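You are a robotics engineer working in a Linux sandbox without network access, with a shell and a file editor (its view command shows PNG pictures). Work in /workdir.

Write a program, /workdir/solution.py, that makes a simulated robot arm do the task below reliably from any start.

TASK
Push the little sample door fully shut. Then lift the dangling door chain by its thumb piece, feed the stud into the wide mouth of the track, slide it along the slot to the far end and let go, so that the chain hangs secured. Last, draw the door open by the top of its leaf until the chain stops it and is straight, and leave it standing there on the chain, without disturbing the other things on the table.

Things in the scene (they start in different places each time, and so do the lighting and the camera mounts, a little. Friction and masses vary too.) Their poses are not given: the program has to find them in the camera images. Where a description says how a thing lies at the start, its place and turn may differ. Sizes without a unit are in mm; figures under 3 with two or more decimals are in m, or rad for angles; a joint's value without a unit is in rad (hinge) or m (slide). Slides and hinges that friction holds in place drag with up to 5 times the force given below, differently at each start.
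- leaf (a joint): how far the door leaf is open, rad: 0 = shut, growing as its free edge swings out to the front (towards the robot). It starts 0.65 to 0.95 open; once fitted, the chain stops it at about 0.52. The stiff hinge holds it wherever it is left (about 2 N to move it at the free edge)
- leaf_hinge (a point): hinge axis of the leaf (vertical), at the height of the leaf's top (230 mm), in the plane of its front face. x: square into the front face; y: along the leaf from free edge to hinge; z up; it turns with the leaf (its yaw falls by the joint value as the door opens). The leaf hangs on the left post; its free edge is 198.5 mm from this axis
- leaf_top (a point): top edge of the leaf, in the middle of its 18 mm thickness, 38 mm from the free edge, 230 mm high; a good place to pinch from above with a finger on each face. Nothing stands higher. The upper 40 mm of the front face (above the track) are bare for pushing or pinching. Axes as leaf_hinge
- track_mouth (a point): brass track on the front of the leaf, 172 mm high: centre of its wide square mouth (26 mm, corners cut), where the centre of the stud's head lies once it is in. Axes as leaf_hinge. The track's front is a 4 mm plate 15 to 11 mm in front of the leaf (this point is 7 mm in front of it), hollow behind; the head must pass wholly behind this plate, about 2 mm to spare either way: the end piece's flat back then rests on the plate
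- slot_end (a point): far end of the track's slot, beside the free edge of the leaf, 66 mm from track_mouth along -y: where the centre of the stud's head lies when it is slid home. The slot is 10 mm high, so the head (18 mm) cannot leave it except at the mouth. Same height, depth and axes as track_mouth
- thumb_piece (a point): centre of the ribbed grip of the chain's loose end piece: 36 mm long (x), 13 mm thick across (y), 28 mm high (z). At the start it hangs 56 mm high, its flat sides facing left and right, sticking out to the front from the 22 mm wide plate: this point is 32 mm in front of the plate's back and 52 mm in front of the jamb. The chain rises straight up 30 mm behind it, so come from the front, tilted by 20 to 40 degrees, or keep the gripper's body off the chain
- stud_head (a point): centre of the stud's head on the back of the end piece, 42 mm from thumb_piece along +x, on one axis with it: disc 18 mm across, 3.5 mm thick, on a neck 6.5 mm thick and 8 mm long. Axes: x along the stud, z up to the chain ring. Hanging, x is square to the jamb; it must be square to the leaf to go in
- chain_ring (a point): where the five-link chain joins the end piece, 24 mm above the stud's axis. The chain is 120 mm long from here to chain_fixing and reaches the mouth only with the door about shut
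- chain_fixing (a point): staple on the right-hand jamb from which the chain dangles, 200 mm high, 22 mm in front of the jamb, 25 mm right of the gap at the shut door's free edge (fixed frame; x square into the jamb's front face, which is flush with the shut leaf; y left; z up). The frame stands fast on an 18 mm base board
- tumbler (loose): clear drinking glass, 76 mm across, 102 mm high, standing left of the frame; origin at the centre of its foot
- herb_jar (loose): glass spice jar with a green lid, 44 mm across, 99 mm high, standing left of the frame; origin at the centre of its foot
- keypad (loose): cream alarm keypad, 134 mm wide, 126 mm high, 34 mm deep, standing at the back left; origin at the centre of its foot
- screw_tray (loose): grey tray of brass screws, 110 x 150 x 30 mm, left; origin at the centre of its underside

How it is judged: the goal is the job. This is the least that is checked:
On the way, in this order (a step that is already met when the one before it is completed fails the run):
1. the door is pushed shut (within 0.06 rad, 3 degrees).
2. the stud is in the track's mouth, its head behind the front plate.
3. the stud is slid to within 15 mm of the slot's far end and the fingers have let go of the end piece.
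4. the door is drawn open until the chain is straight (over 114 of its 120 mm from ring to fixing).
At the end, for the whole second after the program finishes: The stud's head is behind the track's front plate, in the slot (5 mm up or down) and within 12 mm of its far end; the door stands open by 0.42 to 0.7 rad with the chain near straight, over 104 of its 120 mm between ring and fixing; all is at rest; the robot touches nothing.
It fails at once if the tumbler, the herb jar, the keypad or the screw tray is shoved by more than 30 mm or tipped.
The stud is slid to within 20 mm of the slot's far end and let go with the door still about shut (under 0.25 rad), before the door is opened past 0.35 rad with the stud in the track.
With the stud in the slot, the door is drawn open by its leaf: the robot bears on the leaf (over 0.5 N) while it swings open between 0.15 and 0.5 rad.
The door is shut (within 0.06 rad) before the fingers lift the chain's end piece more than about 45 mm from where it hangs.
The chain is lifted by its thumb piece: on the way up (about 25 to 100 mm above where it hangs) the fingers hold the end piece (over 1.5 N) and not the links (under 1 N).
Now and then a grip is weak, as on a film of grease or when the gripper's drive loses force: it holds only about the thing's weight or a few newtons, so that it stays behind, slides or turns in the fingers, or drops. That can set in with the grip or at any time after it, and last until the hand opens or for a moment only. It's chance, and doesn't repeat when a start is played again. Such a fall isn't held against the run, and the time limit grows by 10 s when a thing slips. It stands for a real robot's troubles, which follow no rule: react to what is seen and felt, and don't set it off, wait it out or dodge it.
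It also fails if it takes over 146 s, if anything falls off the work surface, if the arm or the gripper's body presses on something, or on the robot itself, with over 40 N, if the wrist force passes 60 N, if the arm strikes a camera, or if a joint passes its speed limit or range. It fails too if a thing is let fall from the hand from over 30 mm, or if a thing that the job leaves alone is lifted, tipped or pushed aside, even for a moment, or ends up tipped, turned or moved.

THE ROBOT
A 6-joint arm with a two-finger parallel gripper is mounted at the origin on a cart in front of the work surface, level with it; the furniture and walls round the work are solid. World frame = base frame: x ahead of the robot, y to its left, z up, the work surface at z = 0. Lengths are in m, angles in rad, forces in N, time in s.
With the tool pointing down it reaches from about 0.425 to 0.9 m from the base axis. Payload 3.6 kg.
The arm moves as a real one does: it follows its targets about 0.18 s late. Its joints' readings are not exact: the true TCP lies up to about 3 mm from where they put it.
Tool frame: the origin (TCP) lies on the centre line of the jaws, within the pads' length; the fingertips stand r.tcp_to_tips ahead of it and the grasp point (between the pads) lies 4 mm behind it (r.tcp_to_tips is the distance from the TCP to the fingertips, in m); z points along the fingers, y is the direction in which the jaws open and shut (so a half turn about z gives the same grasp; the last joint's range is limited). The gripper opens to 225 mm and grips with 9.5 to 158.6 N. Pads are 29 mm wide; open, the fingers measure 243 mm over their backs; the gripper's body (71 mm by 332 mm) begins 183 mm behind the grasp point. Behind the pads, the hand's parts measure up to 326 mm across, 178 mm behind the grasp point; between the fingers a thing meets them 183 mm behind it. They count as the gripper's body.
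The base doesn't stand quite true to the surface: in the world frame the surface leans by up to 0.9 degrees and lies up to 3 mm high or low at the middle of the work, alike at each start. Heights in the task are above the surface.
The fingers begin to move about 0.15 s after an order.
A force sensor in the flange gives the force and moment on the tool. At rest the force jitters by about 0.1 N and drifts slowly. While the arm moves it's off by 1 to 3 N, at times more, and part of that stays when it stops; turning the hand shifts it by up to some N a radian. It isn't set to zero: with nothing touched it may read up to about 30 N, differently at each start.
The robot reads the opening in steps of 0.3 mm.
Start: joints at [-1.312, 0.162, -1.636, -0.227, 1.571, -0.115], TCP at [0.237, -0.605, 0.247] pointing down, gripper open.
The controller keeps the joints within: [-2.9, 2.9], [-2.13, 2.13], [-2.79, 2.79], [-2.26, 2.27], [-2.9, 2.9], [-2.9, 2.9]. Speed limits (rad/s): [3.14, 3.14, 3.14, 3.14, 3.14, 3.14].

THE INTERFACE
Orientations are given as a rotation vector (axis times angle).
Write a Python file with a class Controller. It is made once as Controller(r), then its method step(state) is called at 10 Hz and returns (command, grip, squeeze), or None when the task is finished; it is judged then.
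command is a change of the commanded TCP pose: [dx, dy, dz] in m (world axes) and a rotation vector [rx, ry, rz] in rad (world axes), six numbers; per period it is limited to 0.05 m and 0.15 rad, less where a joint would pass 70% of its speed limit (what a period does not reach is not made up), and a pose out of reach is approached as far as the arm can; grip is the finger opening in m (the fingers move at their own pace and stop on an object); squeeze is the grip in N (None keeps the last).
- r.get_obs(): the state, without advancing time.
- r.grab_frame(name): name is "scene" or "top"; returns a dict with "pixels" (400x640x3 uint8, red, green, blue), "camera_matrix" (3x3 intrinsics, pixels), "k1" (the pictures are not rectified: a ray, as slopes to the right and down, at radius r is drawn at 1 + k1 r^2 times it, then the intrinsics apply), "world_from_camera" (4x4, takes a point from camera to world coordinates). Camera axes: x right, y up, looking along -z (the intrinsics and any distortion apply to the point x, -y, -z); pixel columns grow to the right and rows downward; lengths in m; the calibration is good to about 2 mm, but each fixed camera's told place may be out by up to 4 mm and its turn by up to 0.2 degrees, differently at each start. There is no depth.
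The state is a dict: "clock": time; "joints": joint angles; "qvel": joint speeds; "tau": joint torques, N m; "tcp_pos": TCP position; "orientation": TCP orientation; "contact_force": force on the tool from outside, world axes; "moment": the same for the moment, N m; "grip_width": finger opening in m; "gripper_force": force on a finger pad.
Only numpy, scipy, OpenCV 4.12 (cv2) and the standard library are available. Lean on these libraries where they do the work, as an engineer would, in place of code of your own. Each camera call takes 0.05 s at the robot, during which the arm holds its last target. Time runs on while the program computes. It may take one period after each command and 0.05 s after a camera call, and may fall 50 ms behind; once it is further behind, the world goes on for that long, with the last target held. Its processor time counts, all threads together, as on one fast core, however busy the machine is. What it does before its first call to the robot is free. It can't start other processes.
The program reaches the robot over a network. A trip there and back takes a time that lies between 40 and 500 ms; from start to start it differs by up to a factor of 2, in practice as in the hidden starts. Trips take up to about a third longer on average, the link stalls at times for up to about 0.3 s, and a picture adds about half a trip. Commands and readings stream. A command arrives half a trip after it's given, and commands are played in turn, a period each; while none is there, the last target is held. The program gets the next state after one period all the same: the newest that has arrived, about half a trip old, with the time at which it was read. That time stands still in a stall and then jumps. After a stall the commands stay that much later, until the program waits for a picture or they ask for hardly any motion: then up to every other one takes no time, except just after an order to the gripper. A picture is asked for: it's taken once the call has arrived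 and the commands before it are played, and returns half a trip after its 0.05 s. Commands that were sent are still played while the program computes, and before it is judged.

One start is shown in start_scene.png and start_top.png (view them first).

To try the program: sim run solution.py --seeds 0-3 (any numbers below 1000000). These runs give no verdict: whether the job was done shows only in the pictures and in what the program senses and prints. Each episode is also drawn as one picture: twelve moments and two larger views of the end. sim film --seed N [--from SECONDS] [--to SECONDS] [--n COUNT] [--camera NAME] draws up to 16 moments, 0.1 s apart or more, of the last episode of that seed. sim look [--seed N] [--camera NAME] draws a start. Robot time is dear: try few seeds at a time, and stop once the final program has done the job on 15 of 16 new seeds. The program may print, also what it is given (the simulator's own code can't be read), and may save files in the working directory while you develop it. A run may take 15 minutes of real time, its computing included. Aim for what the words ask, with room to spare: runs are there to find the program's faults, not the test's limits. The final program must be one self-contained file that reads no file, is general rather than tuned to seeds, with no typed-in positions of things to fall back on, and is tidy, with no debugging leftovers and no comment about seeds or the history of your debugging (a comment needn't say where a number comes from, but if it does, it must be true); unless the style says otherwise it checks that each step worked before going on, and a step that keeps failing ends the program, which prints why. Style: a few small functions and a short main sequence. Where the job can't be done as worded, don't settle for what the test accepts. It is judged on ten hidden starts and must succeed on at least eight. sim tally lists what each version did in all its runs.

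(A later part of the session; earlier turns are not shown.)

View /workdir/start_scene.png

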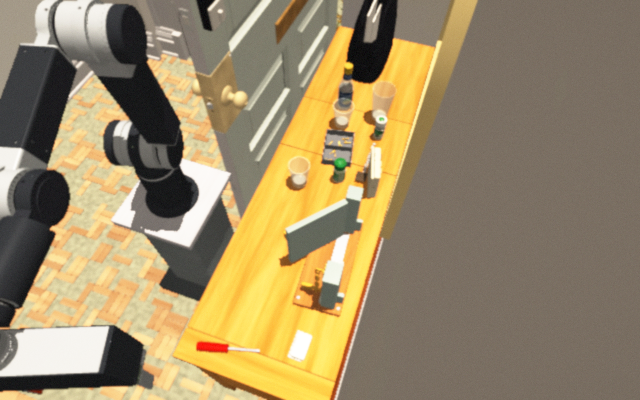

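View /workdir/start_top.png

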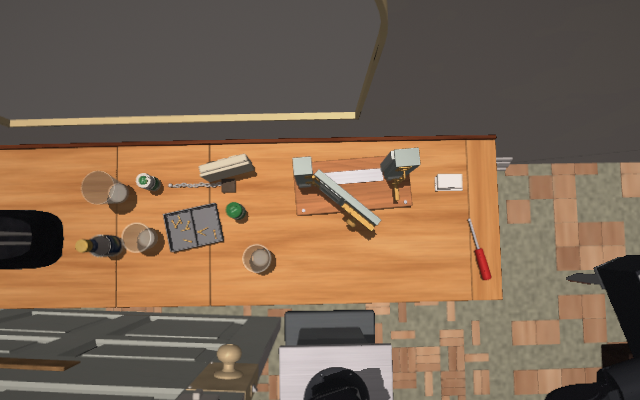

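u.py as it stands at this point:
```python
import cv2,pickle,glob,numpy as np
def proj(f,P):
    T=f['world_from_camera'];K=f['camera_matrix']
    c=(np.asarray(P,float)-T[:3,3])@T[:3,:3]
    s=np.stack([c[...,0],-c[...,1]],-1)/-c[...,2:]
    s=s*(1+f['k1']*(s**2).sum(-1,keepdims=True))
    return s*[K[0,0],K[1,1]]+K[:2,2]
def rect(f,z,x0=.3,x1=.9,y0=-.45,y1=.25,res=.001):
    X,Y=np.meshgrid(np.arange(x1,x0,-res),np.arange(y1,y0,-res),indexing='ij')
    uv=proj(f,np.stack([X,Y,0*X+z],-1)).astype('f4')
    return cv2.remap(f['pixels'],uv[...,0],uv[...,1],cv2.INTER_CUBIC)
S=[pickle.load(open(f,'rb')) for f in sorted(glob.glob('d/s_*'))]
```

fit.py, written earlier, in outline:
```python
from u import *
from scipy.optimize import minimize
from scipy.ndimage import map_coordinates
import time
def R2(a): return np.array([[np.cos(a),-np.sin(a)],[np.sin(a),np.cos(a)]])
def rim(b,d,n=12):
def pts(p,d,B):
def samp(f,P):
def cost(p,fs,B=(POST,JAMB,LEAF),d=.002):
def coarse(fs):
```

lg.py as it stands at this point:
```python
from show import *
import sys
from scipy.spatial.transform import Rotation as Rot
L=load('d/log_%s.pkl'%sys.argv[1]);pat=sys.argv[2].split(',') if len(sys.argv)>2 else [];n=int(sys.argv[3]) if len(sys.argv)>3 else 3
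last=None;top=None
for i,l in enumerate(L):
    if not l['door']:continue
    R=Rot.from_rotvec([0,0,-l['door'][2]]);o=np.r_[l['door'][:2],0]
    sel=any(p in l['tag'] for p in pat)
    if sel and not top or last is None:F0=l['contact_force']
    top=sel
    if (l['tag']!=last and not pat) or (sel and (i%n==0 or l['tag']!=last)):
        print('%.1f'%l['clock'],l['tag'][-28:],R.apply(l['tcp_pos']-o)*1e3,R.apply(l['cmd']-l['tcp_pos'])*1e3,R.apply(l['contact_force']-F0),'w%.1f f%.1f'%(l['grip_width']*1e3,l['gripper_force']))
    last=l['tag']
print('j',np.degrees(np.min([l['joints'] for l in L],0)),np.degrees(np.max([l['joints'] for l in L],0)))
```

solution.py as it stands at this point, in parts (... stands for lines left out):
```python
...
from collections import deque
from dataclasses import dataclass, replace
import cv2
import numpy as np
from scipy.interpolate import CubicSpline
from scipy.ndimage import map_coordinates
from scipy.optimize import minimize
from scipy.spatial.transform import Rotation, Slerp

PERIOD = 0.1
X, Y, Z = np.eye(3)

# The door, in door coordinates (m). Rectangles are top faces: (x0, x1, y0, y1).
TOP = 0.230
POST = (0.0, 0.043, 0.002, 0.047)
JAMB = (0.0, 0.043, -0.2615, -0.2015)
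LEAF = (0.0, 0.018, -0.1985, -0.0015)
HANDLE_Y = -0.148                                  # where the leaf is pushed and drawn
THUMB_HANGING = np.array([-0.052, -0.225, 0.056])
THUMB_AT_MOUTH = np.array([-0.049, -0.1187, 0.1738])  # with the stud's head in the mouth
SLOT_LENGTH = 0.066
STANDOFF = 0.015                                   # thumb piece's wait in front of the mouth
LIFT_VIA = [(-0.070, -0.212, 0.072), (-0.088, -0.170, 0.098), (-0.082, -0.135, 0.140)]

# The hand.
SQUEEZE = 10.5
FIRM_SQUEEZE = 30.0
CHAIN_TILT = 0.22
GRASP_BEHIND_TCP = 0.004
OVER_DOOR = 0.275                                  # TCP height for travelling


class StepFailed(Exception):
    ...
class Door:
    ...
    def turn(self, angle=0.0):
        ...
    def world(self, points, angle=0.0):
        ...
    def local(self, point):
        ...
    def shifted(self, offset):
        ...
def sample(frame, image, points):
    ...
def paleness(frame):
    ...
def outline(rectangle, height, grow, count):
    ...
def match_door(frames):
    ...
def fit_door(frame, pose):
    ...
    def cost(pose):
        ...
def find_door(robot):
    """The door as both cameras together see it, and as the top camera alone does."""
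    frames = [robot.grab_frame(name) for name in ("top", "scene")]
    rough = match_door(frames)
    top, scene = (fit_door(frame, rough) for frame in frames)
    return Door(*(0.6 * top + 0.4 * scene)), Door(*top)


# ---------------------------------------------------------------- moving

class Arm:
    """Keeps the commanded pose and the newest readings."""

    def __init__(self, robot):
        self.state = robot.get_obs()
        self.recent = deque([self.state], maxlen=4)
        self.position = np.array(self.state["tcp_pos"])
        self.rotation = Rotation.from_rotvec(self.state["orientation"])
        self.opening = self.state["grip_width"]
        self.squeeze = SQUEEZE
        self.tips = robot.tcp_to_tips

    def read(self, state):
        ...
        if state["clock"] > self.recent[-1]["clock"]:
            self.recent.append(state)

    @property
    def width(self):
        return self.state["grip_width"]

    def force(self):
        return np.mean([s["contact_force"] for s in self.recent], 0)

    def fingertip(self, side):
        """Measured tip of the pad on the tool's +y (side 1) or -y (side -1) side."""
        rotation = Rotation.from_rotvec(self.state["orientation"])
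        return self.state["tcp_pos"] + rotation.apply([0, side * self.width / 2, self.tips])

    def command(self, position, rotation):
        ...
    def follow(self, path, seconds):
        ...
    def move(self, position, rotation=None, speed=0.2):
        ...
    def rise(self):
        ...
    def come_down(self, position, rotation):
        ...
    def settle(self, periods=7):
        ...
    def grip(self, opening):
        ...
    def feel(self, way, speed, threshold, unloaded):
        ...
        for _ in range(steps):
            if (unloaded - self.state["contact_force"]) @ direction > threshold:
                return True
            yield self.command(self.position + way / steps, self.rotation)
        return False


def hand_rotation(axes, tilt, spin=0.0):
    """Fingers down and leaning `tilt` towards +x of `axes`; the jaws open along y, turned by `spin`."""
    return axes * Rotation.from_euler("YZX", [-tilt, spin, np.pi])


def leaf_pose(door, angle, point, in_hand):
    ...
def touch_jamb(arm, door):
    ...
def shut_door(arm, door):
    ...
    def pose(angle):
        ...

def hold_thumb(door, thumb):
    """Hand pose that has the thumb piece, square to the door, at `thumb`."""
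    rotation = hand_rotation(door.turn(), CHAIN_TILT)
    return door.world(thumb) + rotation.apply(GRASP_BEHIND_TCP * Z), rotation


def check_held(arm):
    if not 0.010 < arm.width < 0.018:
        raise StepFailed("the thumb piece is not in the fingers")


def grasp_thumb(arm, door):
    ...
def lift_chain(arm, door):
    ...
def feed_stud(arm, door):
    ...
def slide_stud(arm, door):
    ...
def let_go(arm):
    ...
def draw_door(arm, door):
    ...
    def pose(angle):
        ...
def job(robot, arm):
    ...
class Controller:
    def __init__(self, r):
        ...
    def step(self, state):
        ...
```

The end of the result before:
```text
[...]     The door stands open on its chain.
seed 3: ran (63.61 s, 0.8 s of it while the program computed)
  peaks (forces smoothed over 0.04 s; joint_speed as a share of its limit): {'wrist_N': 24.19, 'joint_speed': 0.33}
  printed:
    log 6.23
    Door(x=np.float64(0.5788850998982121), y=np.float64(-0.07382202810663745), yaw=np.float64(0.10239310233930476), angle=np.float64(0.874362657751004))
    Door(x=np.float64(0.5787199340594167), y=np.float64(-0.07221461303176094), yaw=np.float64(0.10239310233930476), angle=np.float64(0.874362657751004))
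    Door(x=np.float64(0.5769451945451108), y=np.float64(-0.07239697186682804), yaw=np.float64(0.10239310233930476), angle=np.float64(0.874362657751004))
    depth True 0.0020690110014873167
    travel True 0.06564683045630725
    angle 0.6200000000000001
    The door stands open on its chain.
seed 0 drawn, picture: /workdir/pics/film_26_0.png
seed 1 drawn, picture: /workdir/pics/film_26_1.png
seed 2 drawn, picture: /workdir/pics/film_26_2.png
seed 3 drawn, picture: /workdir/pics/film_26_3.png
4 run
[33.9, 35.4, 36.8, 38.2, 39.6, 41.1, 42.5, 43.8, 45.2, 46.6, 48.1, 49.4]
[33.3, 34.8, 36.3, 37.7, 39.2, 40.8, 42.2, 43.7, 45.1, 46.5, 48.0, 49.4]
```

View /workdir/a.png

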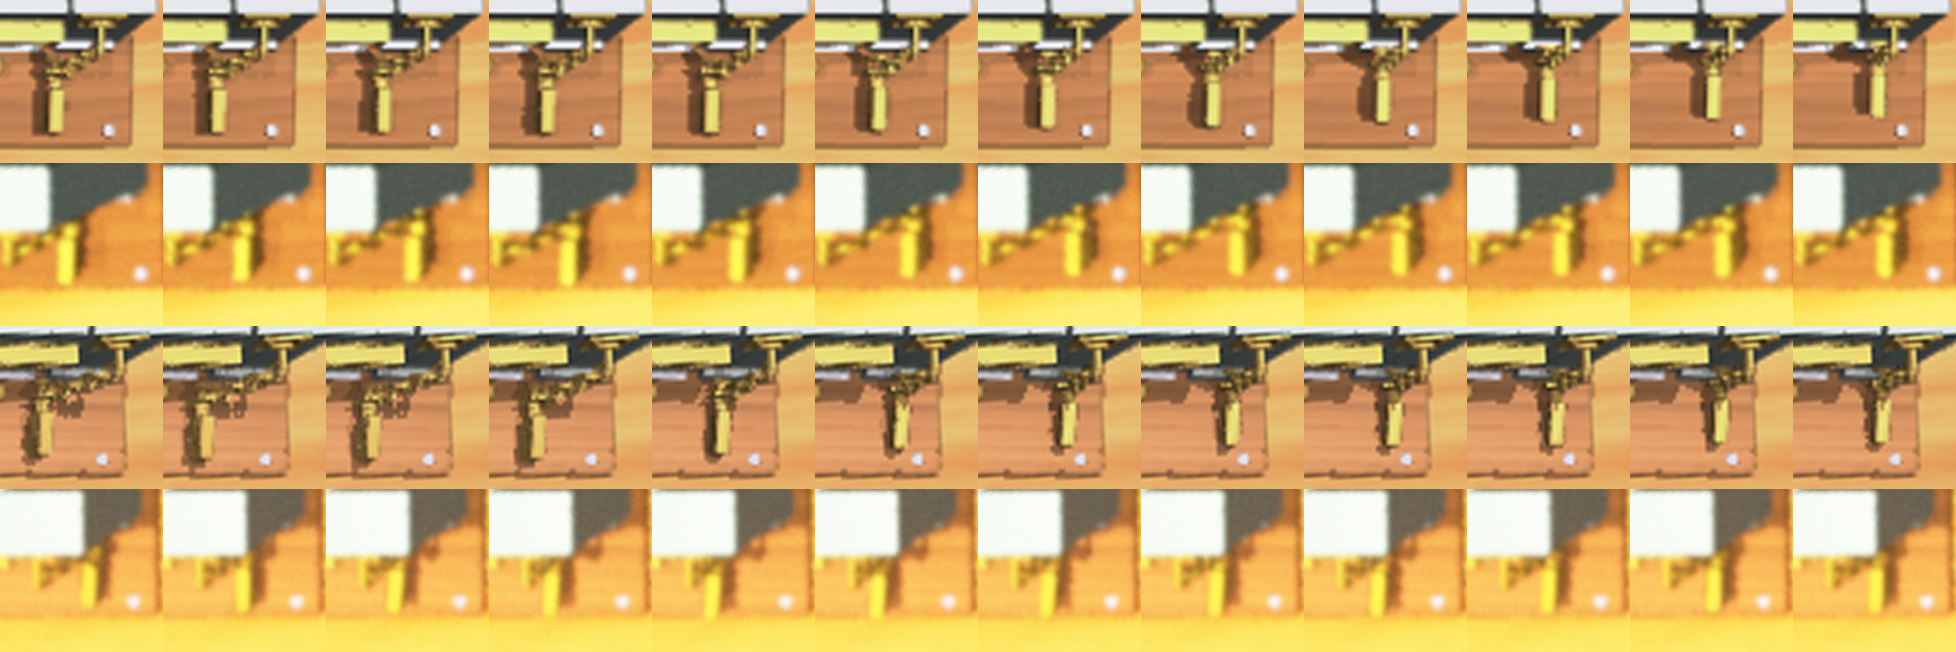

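```bash
cd /workdir; python3 - <<'E'
from u import *
from fit import R2
rows=[]
for n in glob.glob('d/drop_*'):
  p,F=pickle.load(open(n,'rb'));R=[];R2_=[]
  st=min(zip(S,np.load('fits.npy')),key=lambda a:np.abs(a[1][0][:3]-p).sum())[0]
  for t,f,g in [(0,st['top'][0],st['scene'][0])]+[F[i] for i in (0,3,5,8,11)]:
    X,Y=np.meshgrid(np.arange(.03,-.1,-.0004),np.arange(-.16,-.29,-.0004),indexing='ij')
    P=np.dstack([np.stack([X,Y],-1)@R2(p[2]).T+p[:2],0*X+.07])
    for h,r in ((f,R),(g,R2_)):
      uv=proj(h,P).astype('f4');A=cv2.remap(h['pixels'],uv[...,0],uv[...,1],cv2.INTER_CUBIC);A[::10,162]=255;A[250,::10]=255;r.append(A)
  rows+=[np.hstack(R),np.hstack(R2_)]
cv2.imwrite('a.png',np.vstack(rows)[...,::-1])
E
python3 lg.py 6.85 feed_stud/s,feed_stud/m,slide,let_go,draw 5 | cut -c1-130
```

View /workdir/a.png

View /workdir/pics/film_26_0.png

```text
36.8 feed_stud/settle [ -45.9 -118.9  170. ] [ 2.4  0.2 -0.1] [0. 0. 0.] w11.9 f10.5
37.2 feed_stud/settle [ -45.5 -118.9  169.2] [2.1 0.2 0.7] [-9.   0.6  2.6] w11.9 f10.5
37.6 feed_stud/move/follow [ -44.8 -118.9  168.9] [0.6 0.2 1. ] [-12.7   0.3   4.6] w11.9 f10.5
37.9 feed_stud/settle [ -44.8 -118.9  168.9] [-1.7  0.2  1. ] [-12.5   0.2   4.5] w11.9 f10.5
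38.2 feed_stud/settle [ -44.8 -118.9  168.9] [-1.7  0.2  1. ] [-12.5   0.3   4.5] w11.9 f10.5
38.6 slide_stud/feel [ -44.8 -118.9  168.9] [-1.7 -0.8  1. ] [-12.5   0.5   4.4] w11.9 f10.5
39.1 slide_stud/feel [ -44.8 -118.9  168.9] [-1.7 -5.8  1. ] [-12.6   0.4   4.7] w11.9 f10.5
39.6 slide_stud/feel [ -44.8 -119.3  168.8] [ -1.7 -10.4   1.1] [-11.5   4.3   2.7] w11.9 f10.5
40.2 slide_stud/feel [ -44.8 -125.2  168.8] [-1.7 -9.5  1. ] [-14.2   3.3   2.7] w11.9 f10.5
40.7 slide_stud/feel [ -44.8 -130.8  168.9] [-1.7 -8.9  1. ] [-10.9   3.    1.9] w11.9 f10.5
41.1 slide_stud/feel [ -44.8 -135.8  168.9] [-1.7 -8.9  1. ] [-4.3  2.1 -1.4] w11.9 f10.5
41.6 slide_stud/feel [ -44.8 -140.5  169. ] [-1.7 -9.2  0.9] [-5.3  2.5 -2.1] w11.9 f10.5
42.2 slide_stud/feel [ -44.9 -145.7  169. ] [-1.6 -9.   0.9] [-2.4  1.9 -1.9] w11.9 f10.5
42.6 slide_stud/feel [ -44.9 -149.8  169.1] [-1.6 -9.9  0.8] [ 0.8  1.2 -1.3] w11.9 f10.5
43.1 slide_stud/feel [ -45.5 -156.   170.4] [-1.  -8.7 -0.5] [ 5.9  0.8 -1.3] w11.9 f10.5
43.6 slide_stud/feel [ -46.5 -161.3  170.3] [-0.  -8.4 -0.4] [ 6.1  0.6 -1.1] w11.9 f10.5
44.2 slide_stud/feel [ -46.6 -166.5  170.5] [ 0.1 -8.2 -0.6] [ 6.2  0.7 -1. ] w11.9 f10.5
44.6 slide_stud/feel [ -46.5 -171.1  171. ] [ 0.  -7.9 -1.1] [ 6.2  1.2 -6.1] w11.9 f10.5
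45.1 slide_stud/feel [ -45.9 -176.5  171.4] [-0.6 -3.9 -1.5] [ 5.8  0.1 -1.6] w11.9 f10.5
45.6 slide_stud/feel [ -46.3 -179.4  170.5] [-0.2 -2.6 -0.6] [ 6.   0.  -1.3] w11.9 f10.5
46.2 slide_stud/feel [ -46.6 -181.1  170.1] [ 0.1 -2.3 -0.2] [ 6.1  0.6 -1.4] w11.9 f10.5
46.7 slide_stud/feel [ -46.3 -182.7  170.5] [-0.2 -2.2 -0.6] [ 6.1  0.6 -1.1] w11.9 f10.5
47.1 slide_stud/feel [ -46.7 -183.9  170.1] [ 0.2 -2.5 -0.2] [ 6.1  0.7 -1.1] w11.9 f10.5
47.6 slide_stud/feel [ -46.3 -185.2  170.4] [-0.2 -2.7 -0.5] [ 5.8  2.  -1.2] w11.9 f10.5
48.0 slide_stud/move/follow [ -46.2 -185.4  170.3] [-0.3 -1.8 -0.4] [ 5.   6.7 -0.5] w11.9 f10.5
48.1 slide_stud/move/follow [ -46.2 -185.6  170.3] [-0.3  2.1 -0.4] [ 4.7  8.  -1. ] w11.9 f10.5
48.2 let_go/grip/settle [ -46.2 -185.6  170.3] [-0.4  2.2 -0.4] [ 4.6  8.3 -1. ] w11.9 f10.5
48.7 let_go/grip/settle [ -46.1 -186.1  170.3] [-0.4  2.7 -0.4] [ 5.2 10.1 -1.2] w12.2 f10.6
49.2 let_go/grip/settle [ -46.3 -185.2  170.3] [-0.2  1.8 -0.4] [5.9 0.3 0. ] w28.3 f0.0
49.7 let_go/grip/settle [ -46.2 -183.7  170.2] [-0.3  0.3 -0.3] [ 6.3  0.1 -0.4] w32.1 f0.0
49.8 let_go/move/follow [ -46.2 -183.7  170.2] [-0.8  0.3  1.7] [ 6.2 -0.1 -0.1] w32.1 f0.0
50.1 let_go/move/follow [ -46.2 -183.7  170.2] [-10.1   0.3  43.7] [ 6.1  0.  -0.3] w32.1 f0.0
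50.6 let_go/move/follow [ -49.8 -182.6  178.5] [-19.1  -0.8  91.8] [ 5.3  0.2 -2.2] w32.1 f0.0
50.7 w_door/come_down/move/follow [ -51.2 -182.2  187.4] [-17.9  -1.1  85.1] [ 6.6  1.  -0.2] w32.1 f0.0
51.2 w_door/come_down/move/follow [ -62.8 -181.7  242.9] [-1.1  0.8 29.8] [6.1 0.5 0.4] w32.1 f0.0
51.6 w_door/come_down/move/follow [ -69.  -183.6  271.9] [25.1 12.   1.4] [ 6.   0.2 -0.4] w37.4 f0.0
52.1 w_door/come_down/move/follow [ -57.  -180.4  281.4] [38.7 20.7 -7.2] [ 4.5 -1.  -0.5] w39.9 f0.0
52.6 w_door/come_down/move/follow [ -34.9 -170.3  282.3] [36.5 19.9 -7.5] [ 5.1 -4.6 -0.5] w39.9 f0.0
53.1 w_door/come_down/move/follow [ -10.3 -161.   283.1] [ 17.4  13.1 -11. ] [ 6.2 -8.9 -0.2] w39.9 f0.0
53.6 w_door/come_down/move/follow [   7.  -151.3  283.7] [  0.2   3.5 -64.2] [  9.5 -10.4  -0.5] w39.9 f0.0
53.9 draw_door/follow [   8.3 -149.5  280.3] [ -1.3   1.6 -63.7] [  9.4 -11.2   0.1] w39.9 f0.0
54.2 draw_door/follow [   7.8 -148.8  255.6] [ -4.1   0.8 -38.8] [  9.2 -11.7   1. ] w39.9 f0.0
54.6 draw_door/follow [   7.1 -148.6  218.4] [-16.5   0.9  -0.8] [  9.2 -11.2  -0.4] w39.9 f0.0
55.1 draw_door/follow [  -0.6 -147.7  213. ] [-27.2   2.3   5.7] [ 12.8 -12.1  -1.3] w40.2 f1.6
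55.7 draw_door/follow [ -15.5 -147.2  218.1] [-30.3   6.5   1.6] [ 11.9 -10.5  -1.6] w40.2 f1.3
56.1 draw_door/follow [ -34.1 -144.2  219.4] [-23.8   7.9   1.1] [ 10.5 -10.6  -1.4] w40.2 f1.4
56.6 draw_door [ -49.1 -139.9  220.4] [-11.9   5.    0.3] [10.7 -9.2 -2. ] w40.2 f1.5
57.1 draw_door [ -59.6 -135.8  221.1] [-4.8  2.5 -0.2] [ 9.8 -9.2 -1.4] w40.2 f1.5
57.7 draw_door [ -62.1 -134.6  221.3] [-5.7  3.1 -0.1] [  9.1 -10.2  -1.4] w40.2 f1.5
58.1 draw_door [ -65.2 -133.1  221.5] [-6.   3.4 -0.1] [ 9.5 -9.8 -1. ] w40.2 f1.6
58.6 draw_door [ -68.8 -131.4  221.7] [-5.7  3.5 -0.1] [ 9.2 -9.7 -0.8] w40.2 f1.7
59.2 draw_door [ -72.2 -129.7  222. ] [-5.6  3.8 -0.2] [10.5 -8.1 -1.1] w40.2 f1.7
59.6 draw_door [ -75.1 -128.4  222.4] [-5.8  4.5 -0.4] [11.4 -6.9 -0.8] w40.2 f2.0
60.2 draw_door [ -78.5 -126.4  222.7] [-5.6  4.6 -0.4] [12.7 -7.7 -1.7] w40.2 f2.5
60.6 draw_door [ -81.3 -124.6  223. ] [-5.9  5.  -0.5] [16.1 -8.6 -4.3] w40.2 f4.3
61.1 draw_door [ -84.1 -122.5  223.2] [-6.1  5.2 -0.5] [ 31.  -10.9 -15.3] w42.4 f10.7
61.3 draw_door/settle [ -84.8 -121.9  223.2] [-5.5  4.6 -0.5] [ 31.1 -10.6 -15.8] w44.3 f10.7
61.6 draw_door/settle [ -87.  -119.8  223.2] [-3.2  2.5 -0.5] [ 32.2  -9.1 -17.3] w50.7 f10.9
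62.1 draw_door/settle [ -89.2 -117.6  223.2] [-1.   0.3 -0.5] [ 33.3  -7.5 -18.2] w57.1 f11.1
62.4 draw_door/grip/settle [ -89.3 -117.6  223.3] [-1.   0.2 -0.5] [ 33.6  -7.6 -18.2] w57.1 f11.1
62.6 draw_door/grip/settle [ -89.3 -117.6  223.3] [-1.   0.2 -0.5] [ 33.3  -7.5 -18.1] w57.3 f11.1
63.2 draw_door/grip/settle [ -89.8 -117.6  223.2] [-0.5  0.3 -0.5] [ 5.3 -7.6  1.6] w62.6 f0.1
63.7 draw_door/rise/move/follow [ -90.3 -117.5  223.3] [0.  0.2 4.5] [ 5.4 -6.9  1. ] w67.0 f0.0
j [ -75.2  -20.2 -147.6  -80.7   87.3 -104.3] [-13.3  14.7 -93.8  -8.1  96.1  -6.6]
```

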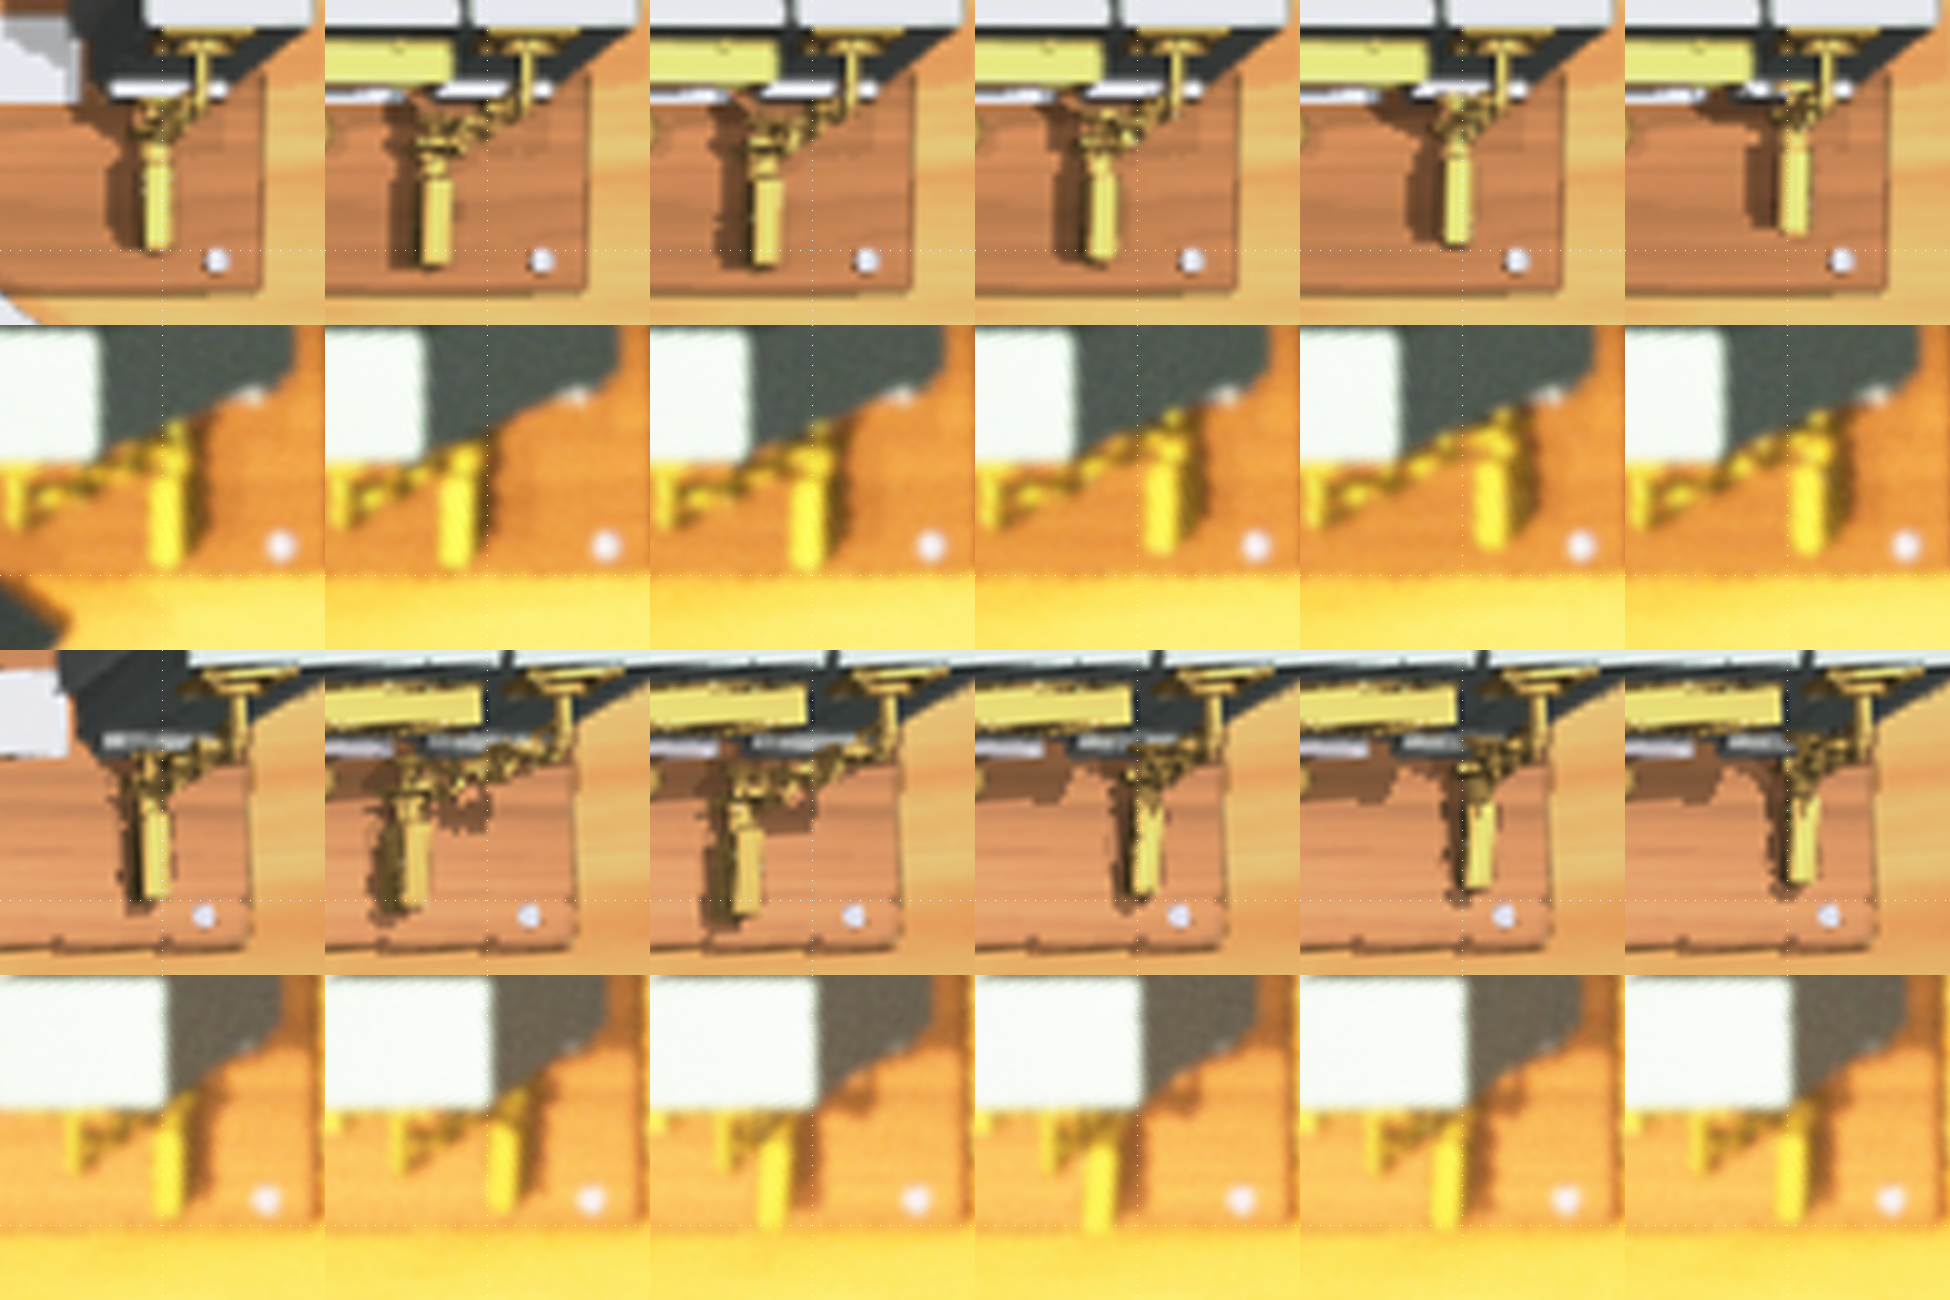

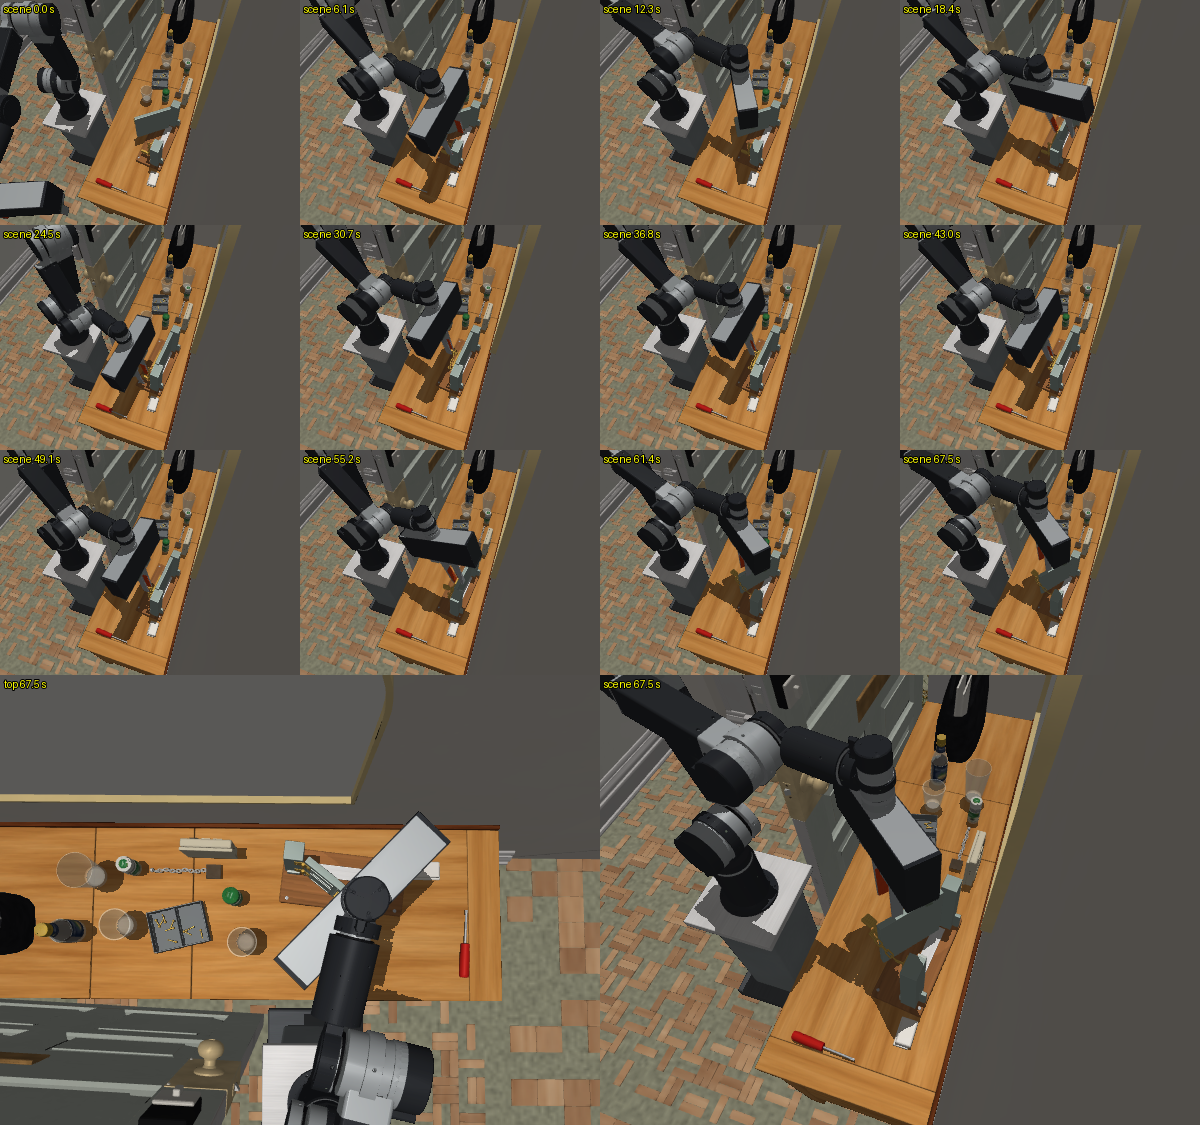

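```bash
cd /workdir; python3 - <<'E'
s=open('solution.py').read()
s=s.replace("FIRM_SQUEEZE = 30.0","FIRM_SQUEEZE = 20.0")
s=s.replace('''STANDOFF = 0.015                                   # thumb piece's wait in front of the mouth
LIFT_VIA = [(-0.070, -0.212, 0.072), (-0.088, -0.170, 0.098), (-0.082, -0.135, 0.140)]
''','''STANDOFF = 0.018                                     # where it waits in front of that
# The thumb piece's way up: round the door knob, with the chain fairly straight.
LIFT = CubicSpline(np.linspace(0, 1, 5), [THUMB_HANGING, (-0.070, -0.212, 0.072), (-0.088, -0.170, 0.098),
                                          (-0.082, -0.135, 0.140), THUMB_AT_MOUTH - STANDOFF * X])
''')
s=s.replace('''    return Door(*(0.6 * top + 0.4 * scene)), Door(*top)
''','''    return Door(*(0.6 * top + 0.4 * scene)), Door(*top)


def leaf_angle(robot, seen):
    """How far the top camera, which saw the frame at `seen`, now sees the leaf open."""
    frame = robot.grab_frame("top")
    image = paleness(frame)
    outer, inner = (outline(LEAF, TOP, grow, 24) for grow in (3e-3, -3e-3))
    return max(np.arange(0, 1, 0.01), key=lambda angle: np.mean(
        sample(frame, image, seen.world(inner, angle)) - sample(frame, image, seen.world(outer, angle))))
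''')
a=s.index("    def feel(");b=s.index("def hand_rotation")
s=s[:a]+'''    def feel(self, way, speed, threshold):
        """Move by `way` unless something resists, or pries the fingers apart; return whether it did."""
        direction, width = way / np.linalg.norm(way), self.width
        steps = int(np.ceil(np.linalg.norm(way) / speed / PERIOD))
        for _ in range(steps):
            if self.resistance(direction) > threshold or self.width > width + 0.002:
                return True
            yield self.command(self.position + way / steps, self.rotation)
        return False

    def place(self, direction, target):
        """Move along `direction` until level with the point `target`."""
        yield from self.move(self.position + ((target - self.position) @ direction) * direction, speed=0.04)


'''+s[b:]
s=s.replace('''    def force(self):
        return np.mean([s["contact_force"] for s in self.recent], 0)
''','''    def tare(self):
        self.unloaded = np.mean([s["contact_force"] for s in self.recent], axis=0)

    def resistance(self, direction):
        return (self.unloaded - self.state["contact_force"]) @ direction
''')
s=s.replace('''        self.tips = robot.tcp_to_tips
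''','''        self.tips = robot.tcp_to_tips
        self.unloaded = self.state["contact_force"]
''')
s=s[:s.index("def check_held")]+'''def holding(arm):
    return 0.009 < arm.width < 0.018


def require(condition, reason):
    if not condition:
        raise StepFailed(reason)


def grasp_thumb(arm, door, swinging):
    """Come down along the fingers onto the hanging thumb piece and close on it."""
    arm.opening = 0.08
    position, rotation = hold_thumb(door, THUMB_HANGING)
    yield from arm.move(position - rotation.apply(0.225 * Z), rotation, 0.25)
    yield from arm.move(position, speed=0.15)
    if swinging:  # lean it on one pad, whose friction stops it, and let it back slowly
        arm.opening = 0.018
        yield from arm.move(position + door.turn().apply(0.014 * Y), speed=0.01)
        yield from arm.move(position, speed=0.005)
    yield from arm.settle()
    yield from arm.grip(0.0)
    require(holding(arm), "the fingers missed the thumb piece")


def lift_chain(arm, door):
    arm.squeeze = FIRM_SQUEEZE
    yield from arm.follow(lambda s: hold_thumb(door, LIFT(s)), 2.8)
    arm.squeeze = SQUEEZE  # lightly held, the piece gives way when it meets the track
    yield from arm.settle()
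    require(holding(arm), "the end piece slipped out on the way up")


def feed_stud(arm, door):
    """Advance until the end piece's back meets the track's plate, then ease off it."""
    inward = door.turn().apply(X)
    arm.tare()
    yield from arm.feel((STANDOFF + 0.011) * inward, 0.003, 3.0)
    yield from arm.settle()
    pressed = arm.state["tcp_pos"]
    depth = (pressed - hold_thumb(door, THUMB_AT_MOUTH)[0]) @ inward
    print("depth", depth, arm.resistance(inward))
    require(holding(arm), "the end piece slipped out at the mouth")
    require(depth > -0.003, "the stud did not enter the mouth")
    yield from arm.place(inward, pressed - 0.0025 * inward)
    for _ in range(25):
        if arm.resistance(inward) > 3.0:
            yield np.zeros(6)


def slide_stud(arm, door):
    """Slide along the slot; only a stud behind the plate is stopped at its far end."""
    along = door.turn().apply(-Y)
    stopped = yield from arm.feel((SLOT_LENGTH - 0.004) * along, 0.010, 9.0)
    if not stopped:
        stopped = yield from arm.feel(0.014 * along, 0.003, 5.0)
    end = arm.state["tcp_pos"]
    travel = (end - hold_thumb(door, THUMB_AT_MOUTH)[0]) @ along
    print("travel", stopped, travel)
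    require(stopped and travel > SLOT_LENGTH - 0.007, "the slot's far end was not felt")
    yield from arm.place(along, end - 0.001 * along)


def put_back(arm, door):
    """Back out of the track and, if the end piece is still in the hand, lower it to where it hangs."""
    waiting = hold_thumb(door, LIFT(1))[0]
    yield from arm.place(door.turn().apply(Y), waiting)
    yield from arm.settle()
    yield from arm.move(waiting, speed=0.03)
    if holding(arm):
        yield from arm.follow(lambda s: hold_thumb(door, LIFT(1 - s)), 2.5)
        yield from arm.settle()


def let_go(arm):
    yield from arm.grip(0.032)
    yield from arm.move(arm.position - arm.rotation.apply(Z) * (OVER_DOOR - arm.position[2]), speed=0.15)


def fit_chain(arm, door):
    for attempt in range(ATTEMPTS):
        try:
            yield from grasp_thumb(arm, door, swinging=attempt > 0)
            yield from lift_chain(arm, door)
            yield from feed_stud(arm, door)
            yield from slide_stud(arm, door)
            yield from let_go(arm)
            return
        except StepFailed as failure:
            print("Fitting the chain:", failure)
            if arm.position[2] > 2 * THUMB_HANGING[2]:
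                yield from put_back(arm, door)
            yield from let_go(arm)
    raise StepFailed("the chain could not be fitted")


def draw_leaf(arm, door, angle):
    """Draw the leaf from `angle` with the rear finger until that yields; return whether it pulled hard."""
    opening = 0.040

    def pose(angle):
        return leaf_pose(door, angle, [LEAF[1], HANDLE_Y, TOP], [0, opening / 2, arm.tips - 0.014])

    arm.opening = opening
    angle -= 0.035
    yield from arm.come_down(*pose(angle))
    yield from arm.settle(4)
    while angle < 0.76 and arm.width < opening + 0.003:
        angle += np.interp(angle, [0.35, 0.5], [0.018, 0.005])
        yield arm.command(*pose(angle))
    yield from arm.settle()
    taut = arm.state["gripper_force"] > 0.8 * SQUEEZE and arm.width > opening + 0.003
    yield from arm.grip(arm.width + 0.010)
    yield from arm.rise()
    return taut


def open_onto_chain(robot, arm, door, seen, aside):
    angle = 0.0
    for _ in range(ATTEMPTS):
        taut = yield from draw_leaf(arm, door, angle)
        yield from arm.move(*aside, 0.3)
        yield from arm.settle()
        angle = leaf_angle(robot, seen)
        print("angle", angle, taut)
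        require(angle < 0.68, "the chain does not stop the door")
        if taut and angle > 0.45:
            return
    raise StepFailed("the door does not open as far as its chain allows")


def job(robot, arm):
    aside = np.r_[arm.position[:2], OVER_DOOR], arm.rotation
    door, seen = find_door(robot)
    door = yield from touch_jamb(arm, door)
    door = yield from shut_door(arm, door)
    yield from fit_chain(arm, door)
    yield from open_onto_chain(robot, arm, door, seen, aside)


'''+s[s.index("class Controller"):]
s=s.replace("PERIOD = 0.1\n","PERIOD = 0.1\nATTEMPTS = 4\n")
open('solution.py','w').write(s)
E
cat > tail2.py <<'E'

_lift=lift_chain;_n=[0]
def lift_chain(arm,door):
    _n[0]+=1
    if _n[0]<=2:
        yield from arm.follow(lambda s: hold_thumb(door, LIFT(s)), 2.8) if _n[0]==1 else _lift(arm,door)
        if _n[0]==1:
            arm.opening=.03;yield from arm.settle(8);arm.opening=0;yield from arm.settle(10)
            require(holding(arm),'forced drop')
    else: yield from _lift(arm,door)
E
cat solution.py tail.py tail2.py > dev2.py; sim run dev2.py --seeds 4-7
```

```text
seed 4: ran (87.45 s, 0.78 s of it while the program computed)
  peaks (forces smoothed over 0.04 s; joint_speed as a share of its limit): {'wrist_N': 32.19, 'joint_speed': 0.33}
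  printed:
    log -15.48
    Fitting the chain: forced drop
    depth 0.0030268815020100975 17.04651186419033
    travel True 0.0666618933542313
    angle 0.5700000000000001 True
    The door stands open on its chain.
seed 5: ran (88.58 s, 0.81 s of it while the program computed)
  peaks (forces smoothed over 0.04 s; joint_speed as a share of its limit): {'wrist_N': 31.32, 'joint_speed': 0.32}
  printed:
    log 3.06
    Fitting the chain: forced drop
    depth 0.0026920086926688416 16.753549593246625
    travel True 0.06664878119598773
    angle 0.56 True
    The door stands open on its chain.
seed 6: ran (89.67 s, 0.81 s of it while the program computed)
  peaks (forces smoothed over 0.04 s; joint_speed as a share of its limit): {'wrist_N': 32.24, 'joint_speed': 0.32}
  printed:
    log -6.94
    Fitting the chain: forced drop
    depth 0.003628067202676696 20.19654901426348
    travel True 0.06641364874909451
    angle 0.5700000000000001 True
    The door stands open on its chain.
seed 7: ran (86.97 s, 0.81 s of it while the program computed)
  peaks (forces smoothed over 0.04 s; joint_speed as a share of its limit): {'wrist_N': 25.13, 'joint_speed': 0.33}
  printed:
    log 3.69
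    Fitting the chain: forced drop
    depth 0.0031164720299504964 16.697266246459257
    travel True 0.0665804684710511
    angle 0.5700000000000001 True
    The door stands open on its chain.
seed 4 drawn, picture: /workdir/pics/film_30_4.png
seed 5 drawn, picture: /workdir/pics/film_30_5.png
seed 6 drawn, picture: /workdir/pics/film_30_6.png
seed 7 drawn, picture: /workdir/pics/film_30_7.png
4 run
```

View /workdir/pics/film_30_6.png

```bash
cd /workdir; python3 lg.py -6.94 feed_stud,slide,let_go 6 | awk '$1>52' | cut -c1-130; cat solution.py tail.py > dev.py; sim run dev.py --seeds 8-15 | grep -v -e drawn -e printed
```

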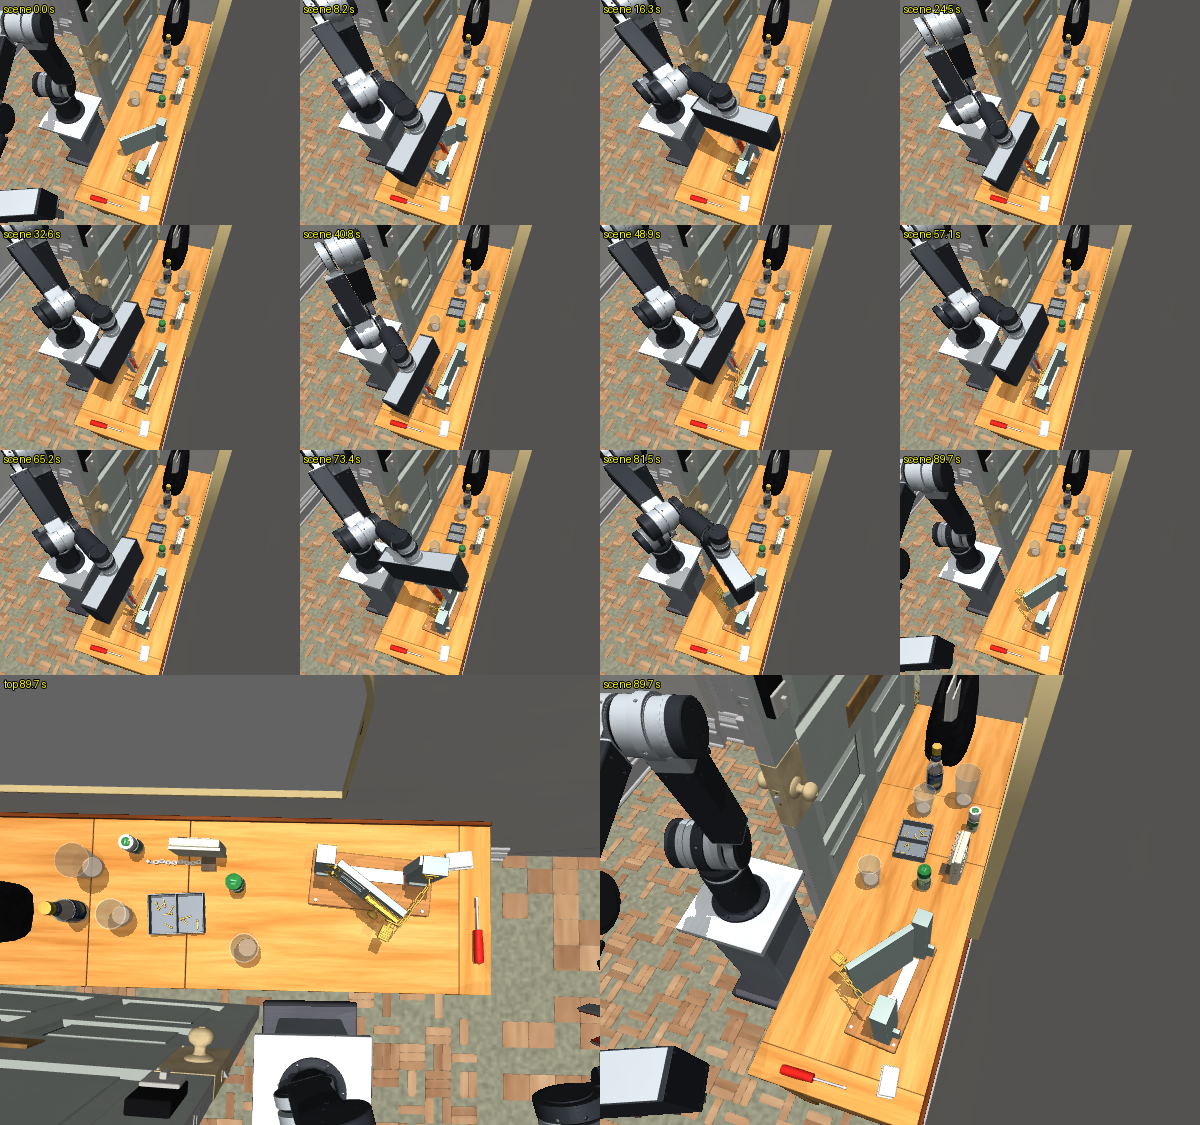

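```text
52.3 fit_chain/feed_stud/feel [ -53.2 -118.9  170.4] [ 2.6  0.2 -0.5] [-0.4  0.2  0.2] w11.9 f10.5
52.9 fit_chain/feed_stud/feel [ -51.5 -119.1  170.4] [ 2.7  0.4 -0.5] [-0.7  0.6  0.5] w11.9 f10.5
53.5 fit_chain/feed_stud/feel [ -49.6 -119.   170.4] [ 2.6  0.3 -0.5] [-0.3  0.6  0.7] w11.9 f10.5
54.1 fit_chain/feed_stud/feel [ -47.8 -118.8  170.4] [ 2.6  0.1 -0.5] [-0.1  0.7  0.4] w11.9 f10.5
54.7 fit_chain/feed_stud/feel [ -46.  -119.   170.3] [ 2.6  0.3 -0.4] [-0.4  0.4  0.6] w11.9 f10.5
55.0 fit_chain/feed_stud/settle [ -45.5 -119.   170. ] [ 2.7  0.3 -0.1] [-6.2  0.6  1.8] w11.9 f10.5
55.3 fit_chain/feed_stud/settle [ -45.4 -119.3  169.3] [2.6 0.6 0.6] [-14.    1.4   4.3] w11.9 f10.5
55.9 /feed_stud/place/move/follow [ -44.5 -119.4  168.9] [1.1 0.7 1. ] [-20.3   3.1   7.2] w11.9 f10.5
56.3 fit_chain/feed_stud [ -44.5 -119.4  168.8] [-2.5  0.7  1. ] [-20.6   2.8   7.5] w11.9 f10.5
56.5 fit_chain/feed_stud [ -44.5 -119.4  168.8] [-2.5  0.7  1.1] [-20.6   2.8   7.6] w11.9 f10.5
57.1 fit_chain/feed_stud [ -44.4 -119.5  169.4] [-2.6  0.8  0.5] [-17.8   1.2  -2.9] w11.9 f10.5
57.7 fit_chain/feed_stud [ -44.4 -119.5  169.4] [-2.6  0.8  0.5] [-17.8   1.3  -3.6] w11.9 f10.5
58.3 fit_chain/feed_stud [ -44.4 -119.5  169.5] [-2.6  0.8  0.4] [-17.9   1.3  -3.7] w11.9 f10.5
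58.8 fit_chain/slide_stud/feel [ -44.5 -119.5  169.4] [-2.5 -0.2  0.5] [-18.    1.3  -3.6] w11.9 f10.5
58.9 fit_chain/slide_stud/feel [ -44.4 -119.5  169.5] [-2.6 -1.2  0.4] [-17.8   1.3  -3.8] w11.9 f10.5
59.5 fit_chain/slide_stud/feel [ -44.4 -119.5  169.4] [-2.6 -7.2  0.5] [-17.8   1.5  -3.9] w11.9 f10.5
60.1 fit_chain/slide_stud/feel [ -45.1 -125.4  170.8] [-1.9 -7.3 -0.9] [0.1 1.5 0.9] w11.9 f10.5
60.7 fit_chain/slide_stud/feel [ -47.  -131.5  170.8] [-0.  -7.2 -0.9] [ 0.5  1.9 -4.1] w11.9 f10.5
61.3 fit_chain/slide_stud/feel [ -47.5 -137.1  170.5] [ 0.6 -7.6 -0.6] [-0.6  1.1  0.1] w11.9 f10.5
61.9 fit_chain/slide_stud/feel [ -46.9 -143.3  170.3] [-0.1 -7.4 -0.4] [0.1 1.1 0.8] w11.9 f10.5
62.5 fit_chain/slide_stud/feel [ -46.9 -149.3  170.3] [-0.1 -7.4 -0.5] [0.2 1.1 0.2] w11.9 f10.5
63.1 fit_chain/slide_stud/feel [ -46.9 -155.1  170.4] [-0.1 -7.6 -0.5] [ 0.2  1.1 -0. ] w11.9 f10.5
63.7 fit_chain/slide_stud/feel [ -46.9 -161.3  170.3] [-0.1 -7.4 -0.4] [ 0.1  1.4 -0.7] w11.9 f10.5
64.3 fit_chain/slide_stud/feel [ -46.9 -167.4  170.4] [-0.1 -7.3 -0.5] [ 0.2  1.2 -0.6] w11.9 f10.5
64.9 fit_chain/slide_stud/feel [ -46.9 -173.3  170.3] [-0.1 -7.4 -0.4] [ 0.1  1.9 -1.8] w11.9 f10.5
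65.5 fit_chain/slide_stud/feel [ -46.9 -179.4  170.3] [-0.1 -3.1 -0.4] [ 0.2  1.4 -2.4] w11.9 f10.5
66.1 fit_chain/slide_stud/feel [ -46.9 -182.2  170.3] [-0.1 -2.1 -0.4] [-0.2  1.8 -2.8] w11.9 f10.5
66.7 fit_chain/slide_stud/feel [ -46.9 -184.   170.3] [-0.1 -2.  -0.4] [ 0.   2.  -3.2] w11.9 f10.5
67.2 slide_stud/place/move/follow [ -46.8 -185.1  170.3] [-0.2 -1.4 -0.4] [-0.9  5.1 -2.6] w11.9 f10.5
67.3 slide_stud/place/move/follow [ -46.7 -185.2  170.3] [-0.3  0.3 -0.4] [-1.3  6.4 -1.8] w11.9 f10.5
67.5 fit_chain/let_go/grip/settle [ -46.6 -185.3  170.3] [-0.4  1.2 -0.4] [-1.6  8.5 -1.8] w11.9 f10.5
67.9 fit_chain/let_go/grip/settle [ -46.5 -185.5  170.2] [-0.5  1.4 -0.3] [-2.1 10.3 -0.6] w11.9 f10.5
68.5 fit_chain/let_go/grip/settle [ -46.6 -185.6  170.2] [-0.4  1.5 -0.3] [-0.   1.4  0.7] w31.9 f0.0
69.0 fit_chain/let_go/move/follow [ -46.3 -184.6  170.3] [-1.3  0.5  2.1] [0.4 0.7 1.7] w32.1 f0.0
69.1 fit_chain/let_go/move/follow [ -46.2 -184.7  170.8] [-2.9  0.6  8.9] [0.  0.9 1.2] w32.1 f0.0
69.7 fit_chain/let_go/move/follow [ -46.8 -184.4  172.8] [-20.9   0.3  89.9] [1.8 0.9 3.1] w32.1 f0.0
j [ -75.2  -19.8 -144.7  -76.8   89.8 -116.9] [-26.   15.9 -89.7  -8.2  99.2  -6.6]
seed 8: ran (72.51 s, 0.85 s of it while the program computed)
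  peaks (forces smoothed over 0.04 s; joint_speed as a share of its limit): {'wrist_N': 31.75, 'joint_speed': 0.32}
    log -0.25
    depth 0.0024780783517473286 17.366296045549518
    travel True 0.06662634878850607
    angle 0.5700000000000001 True
    The door stands open on its chain.
seed 9: ran (71.35 s, 0.82 s of it while the program computed)
  peaks (forces smoothed over 0.04 s; joint_speed as a share of its limit): {'wrist_N': 24.51, 'joint_speed': 0.31}
    log -6.89
    depth 0.0021700243341198295 14.641651946245599
    travel True 0.06657889164284694
    angle 0.5700000000000001 True
    The door stands open on its chain.
seed 10: ran (70.22 s, 0.88 s of it while the program computed)
  peaks (forces smoothed over 0.04 s; joint_speed as a share of its limit): {'wrist_N': 34.07, 'joint_speed': 0.32}
    log 4.41
    depth 0.001714291024940051 11.039287898228284
    travel True 0.06648381731794914
    angle 0.5700000000000001 True
    The door stands open on its chain.
seed 11: ran (69.16 s, 0.86 s of it while the program computed)
  peaks (forces smoothed over 0.04 s; joint_speed as a share of its limit): {'wrist_N': 30.11, 'joint_speed': 0.31}
    log -10.32
    depth 0.002571820434932665 15.952176824427873
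    travel True 0.06669133739834188
    angle 0.5700000000000001 True
    The door stands open on its chain.
seed 12: ran (68.98 s, 0.79 s of it while the program computed)
  peaks (forces smoothed over 0.04 s; joint_speed as a share of its limit): {'wrist_N': 30.18, 'joint_speed': 0.33}
    log 5.34
    depth 0.0026125022322562182 17.432597200342652
    travel True 0.06678938644781923
    angle 0.5700000000000001 True
    The door stands open on its chain.
seed 13: ran (74.06 s, 0.82 s of it while the program computed)
  peaks (forces smoothed over 0.04 s; joint_speed as a share of its limit): {'wrist_N': 31.67, 'joint_speed': 0.33}
    log -3.27
    depth 0.0031443814945994316 17.651285096668392
    travel True 0.06660325695553533
    angle 0.5700000000000001 True
    The door stands open on its chain.
seed 14: ran (72.48 s, 0.79 s of it while the program computed)
  peaks (forces smoothed over 0.04 s; joint_speed as a share of its limit): {'wrist_N': 30.23, 'joint_speed': 0.31}
    log 8.52
    depth 0.002488891118397502 16.772858724975634
    travel True 0.06642834367827466
    angle 0.5700000000000001 True
    The door stands open on its chain.
seed 15: ran (68.75 s, 0.78 s of it while the program computed)
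  peaks (forces smoothed over 0.04 s; joint_speed as a share of its limit): {'wrist_N': 29.5, 'joint_speed': 0.33}
    log -3.06
    depth 0.002542410748142167 17.758536462395902
    travel True 0.06650935071254928
    angle 0.5700000000000001 True
    The door stands open on its chain.
8 run
```

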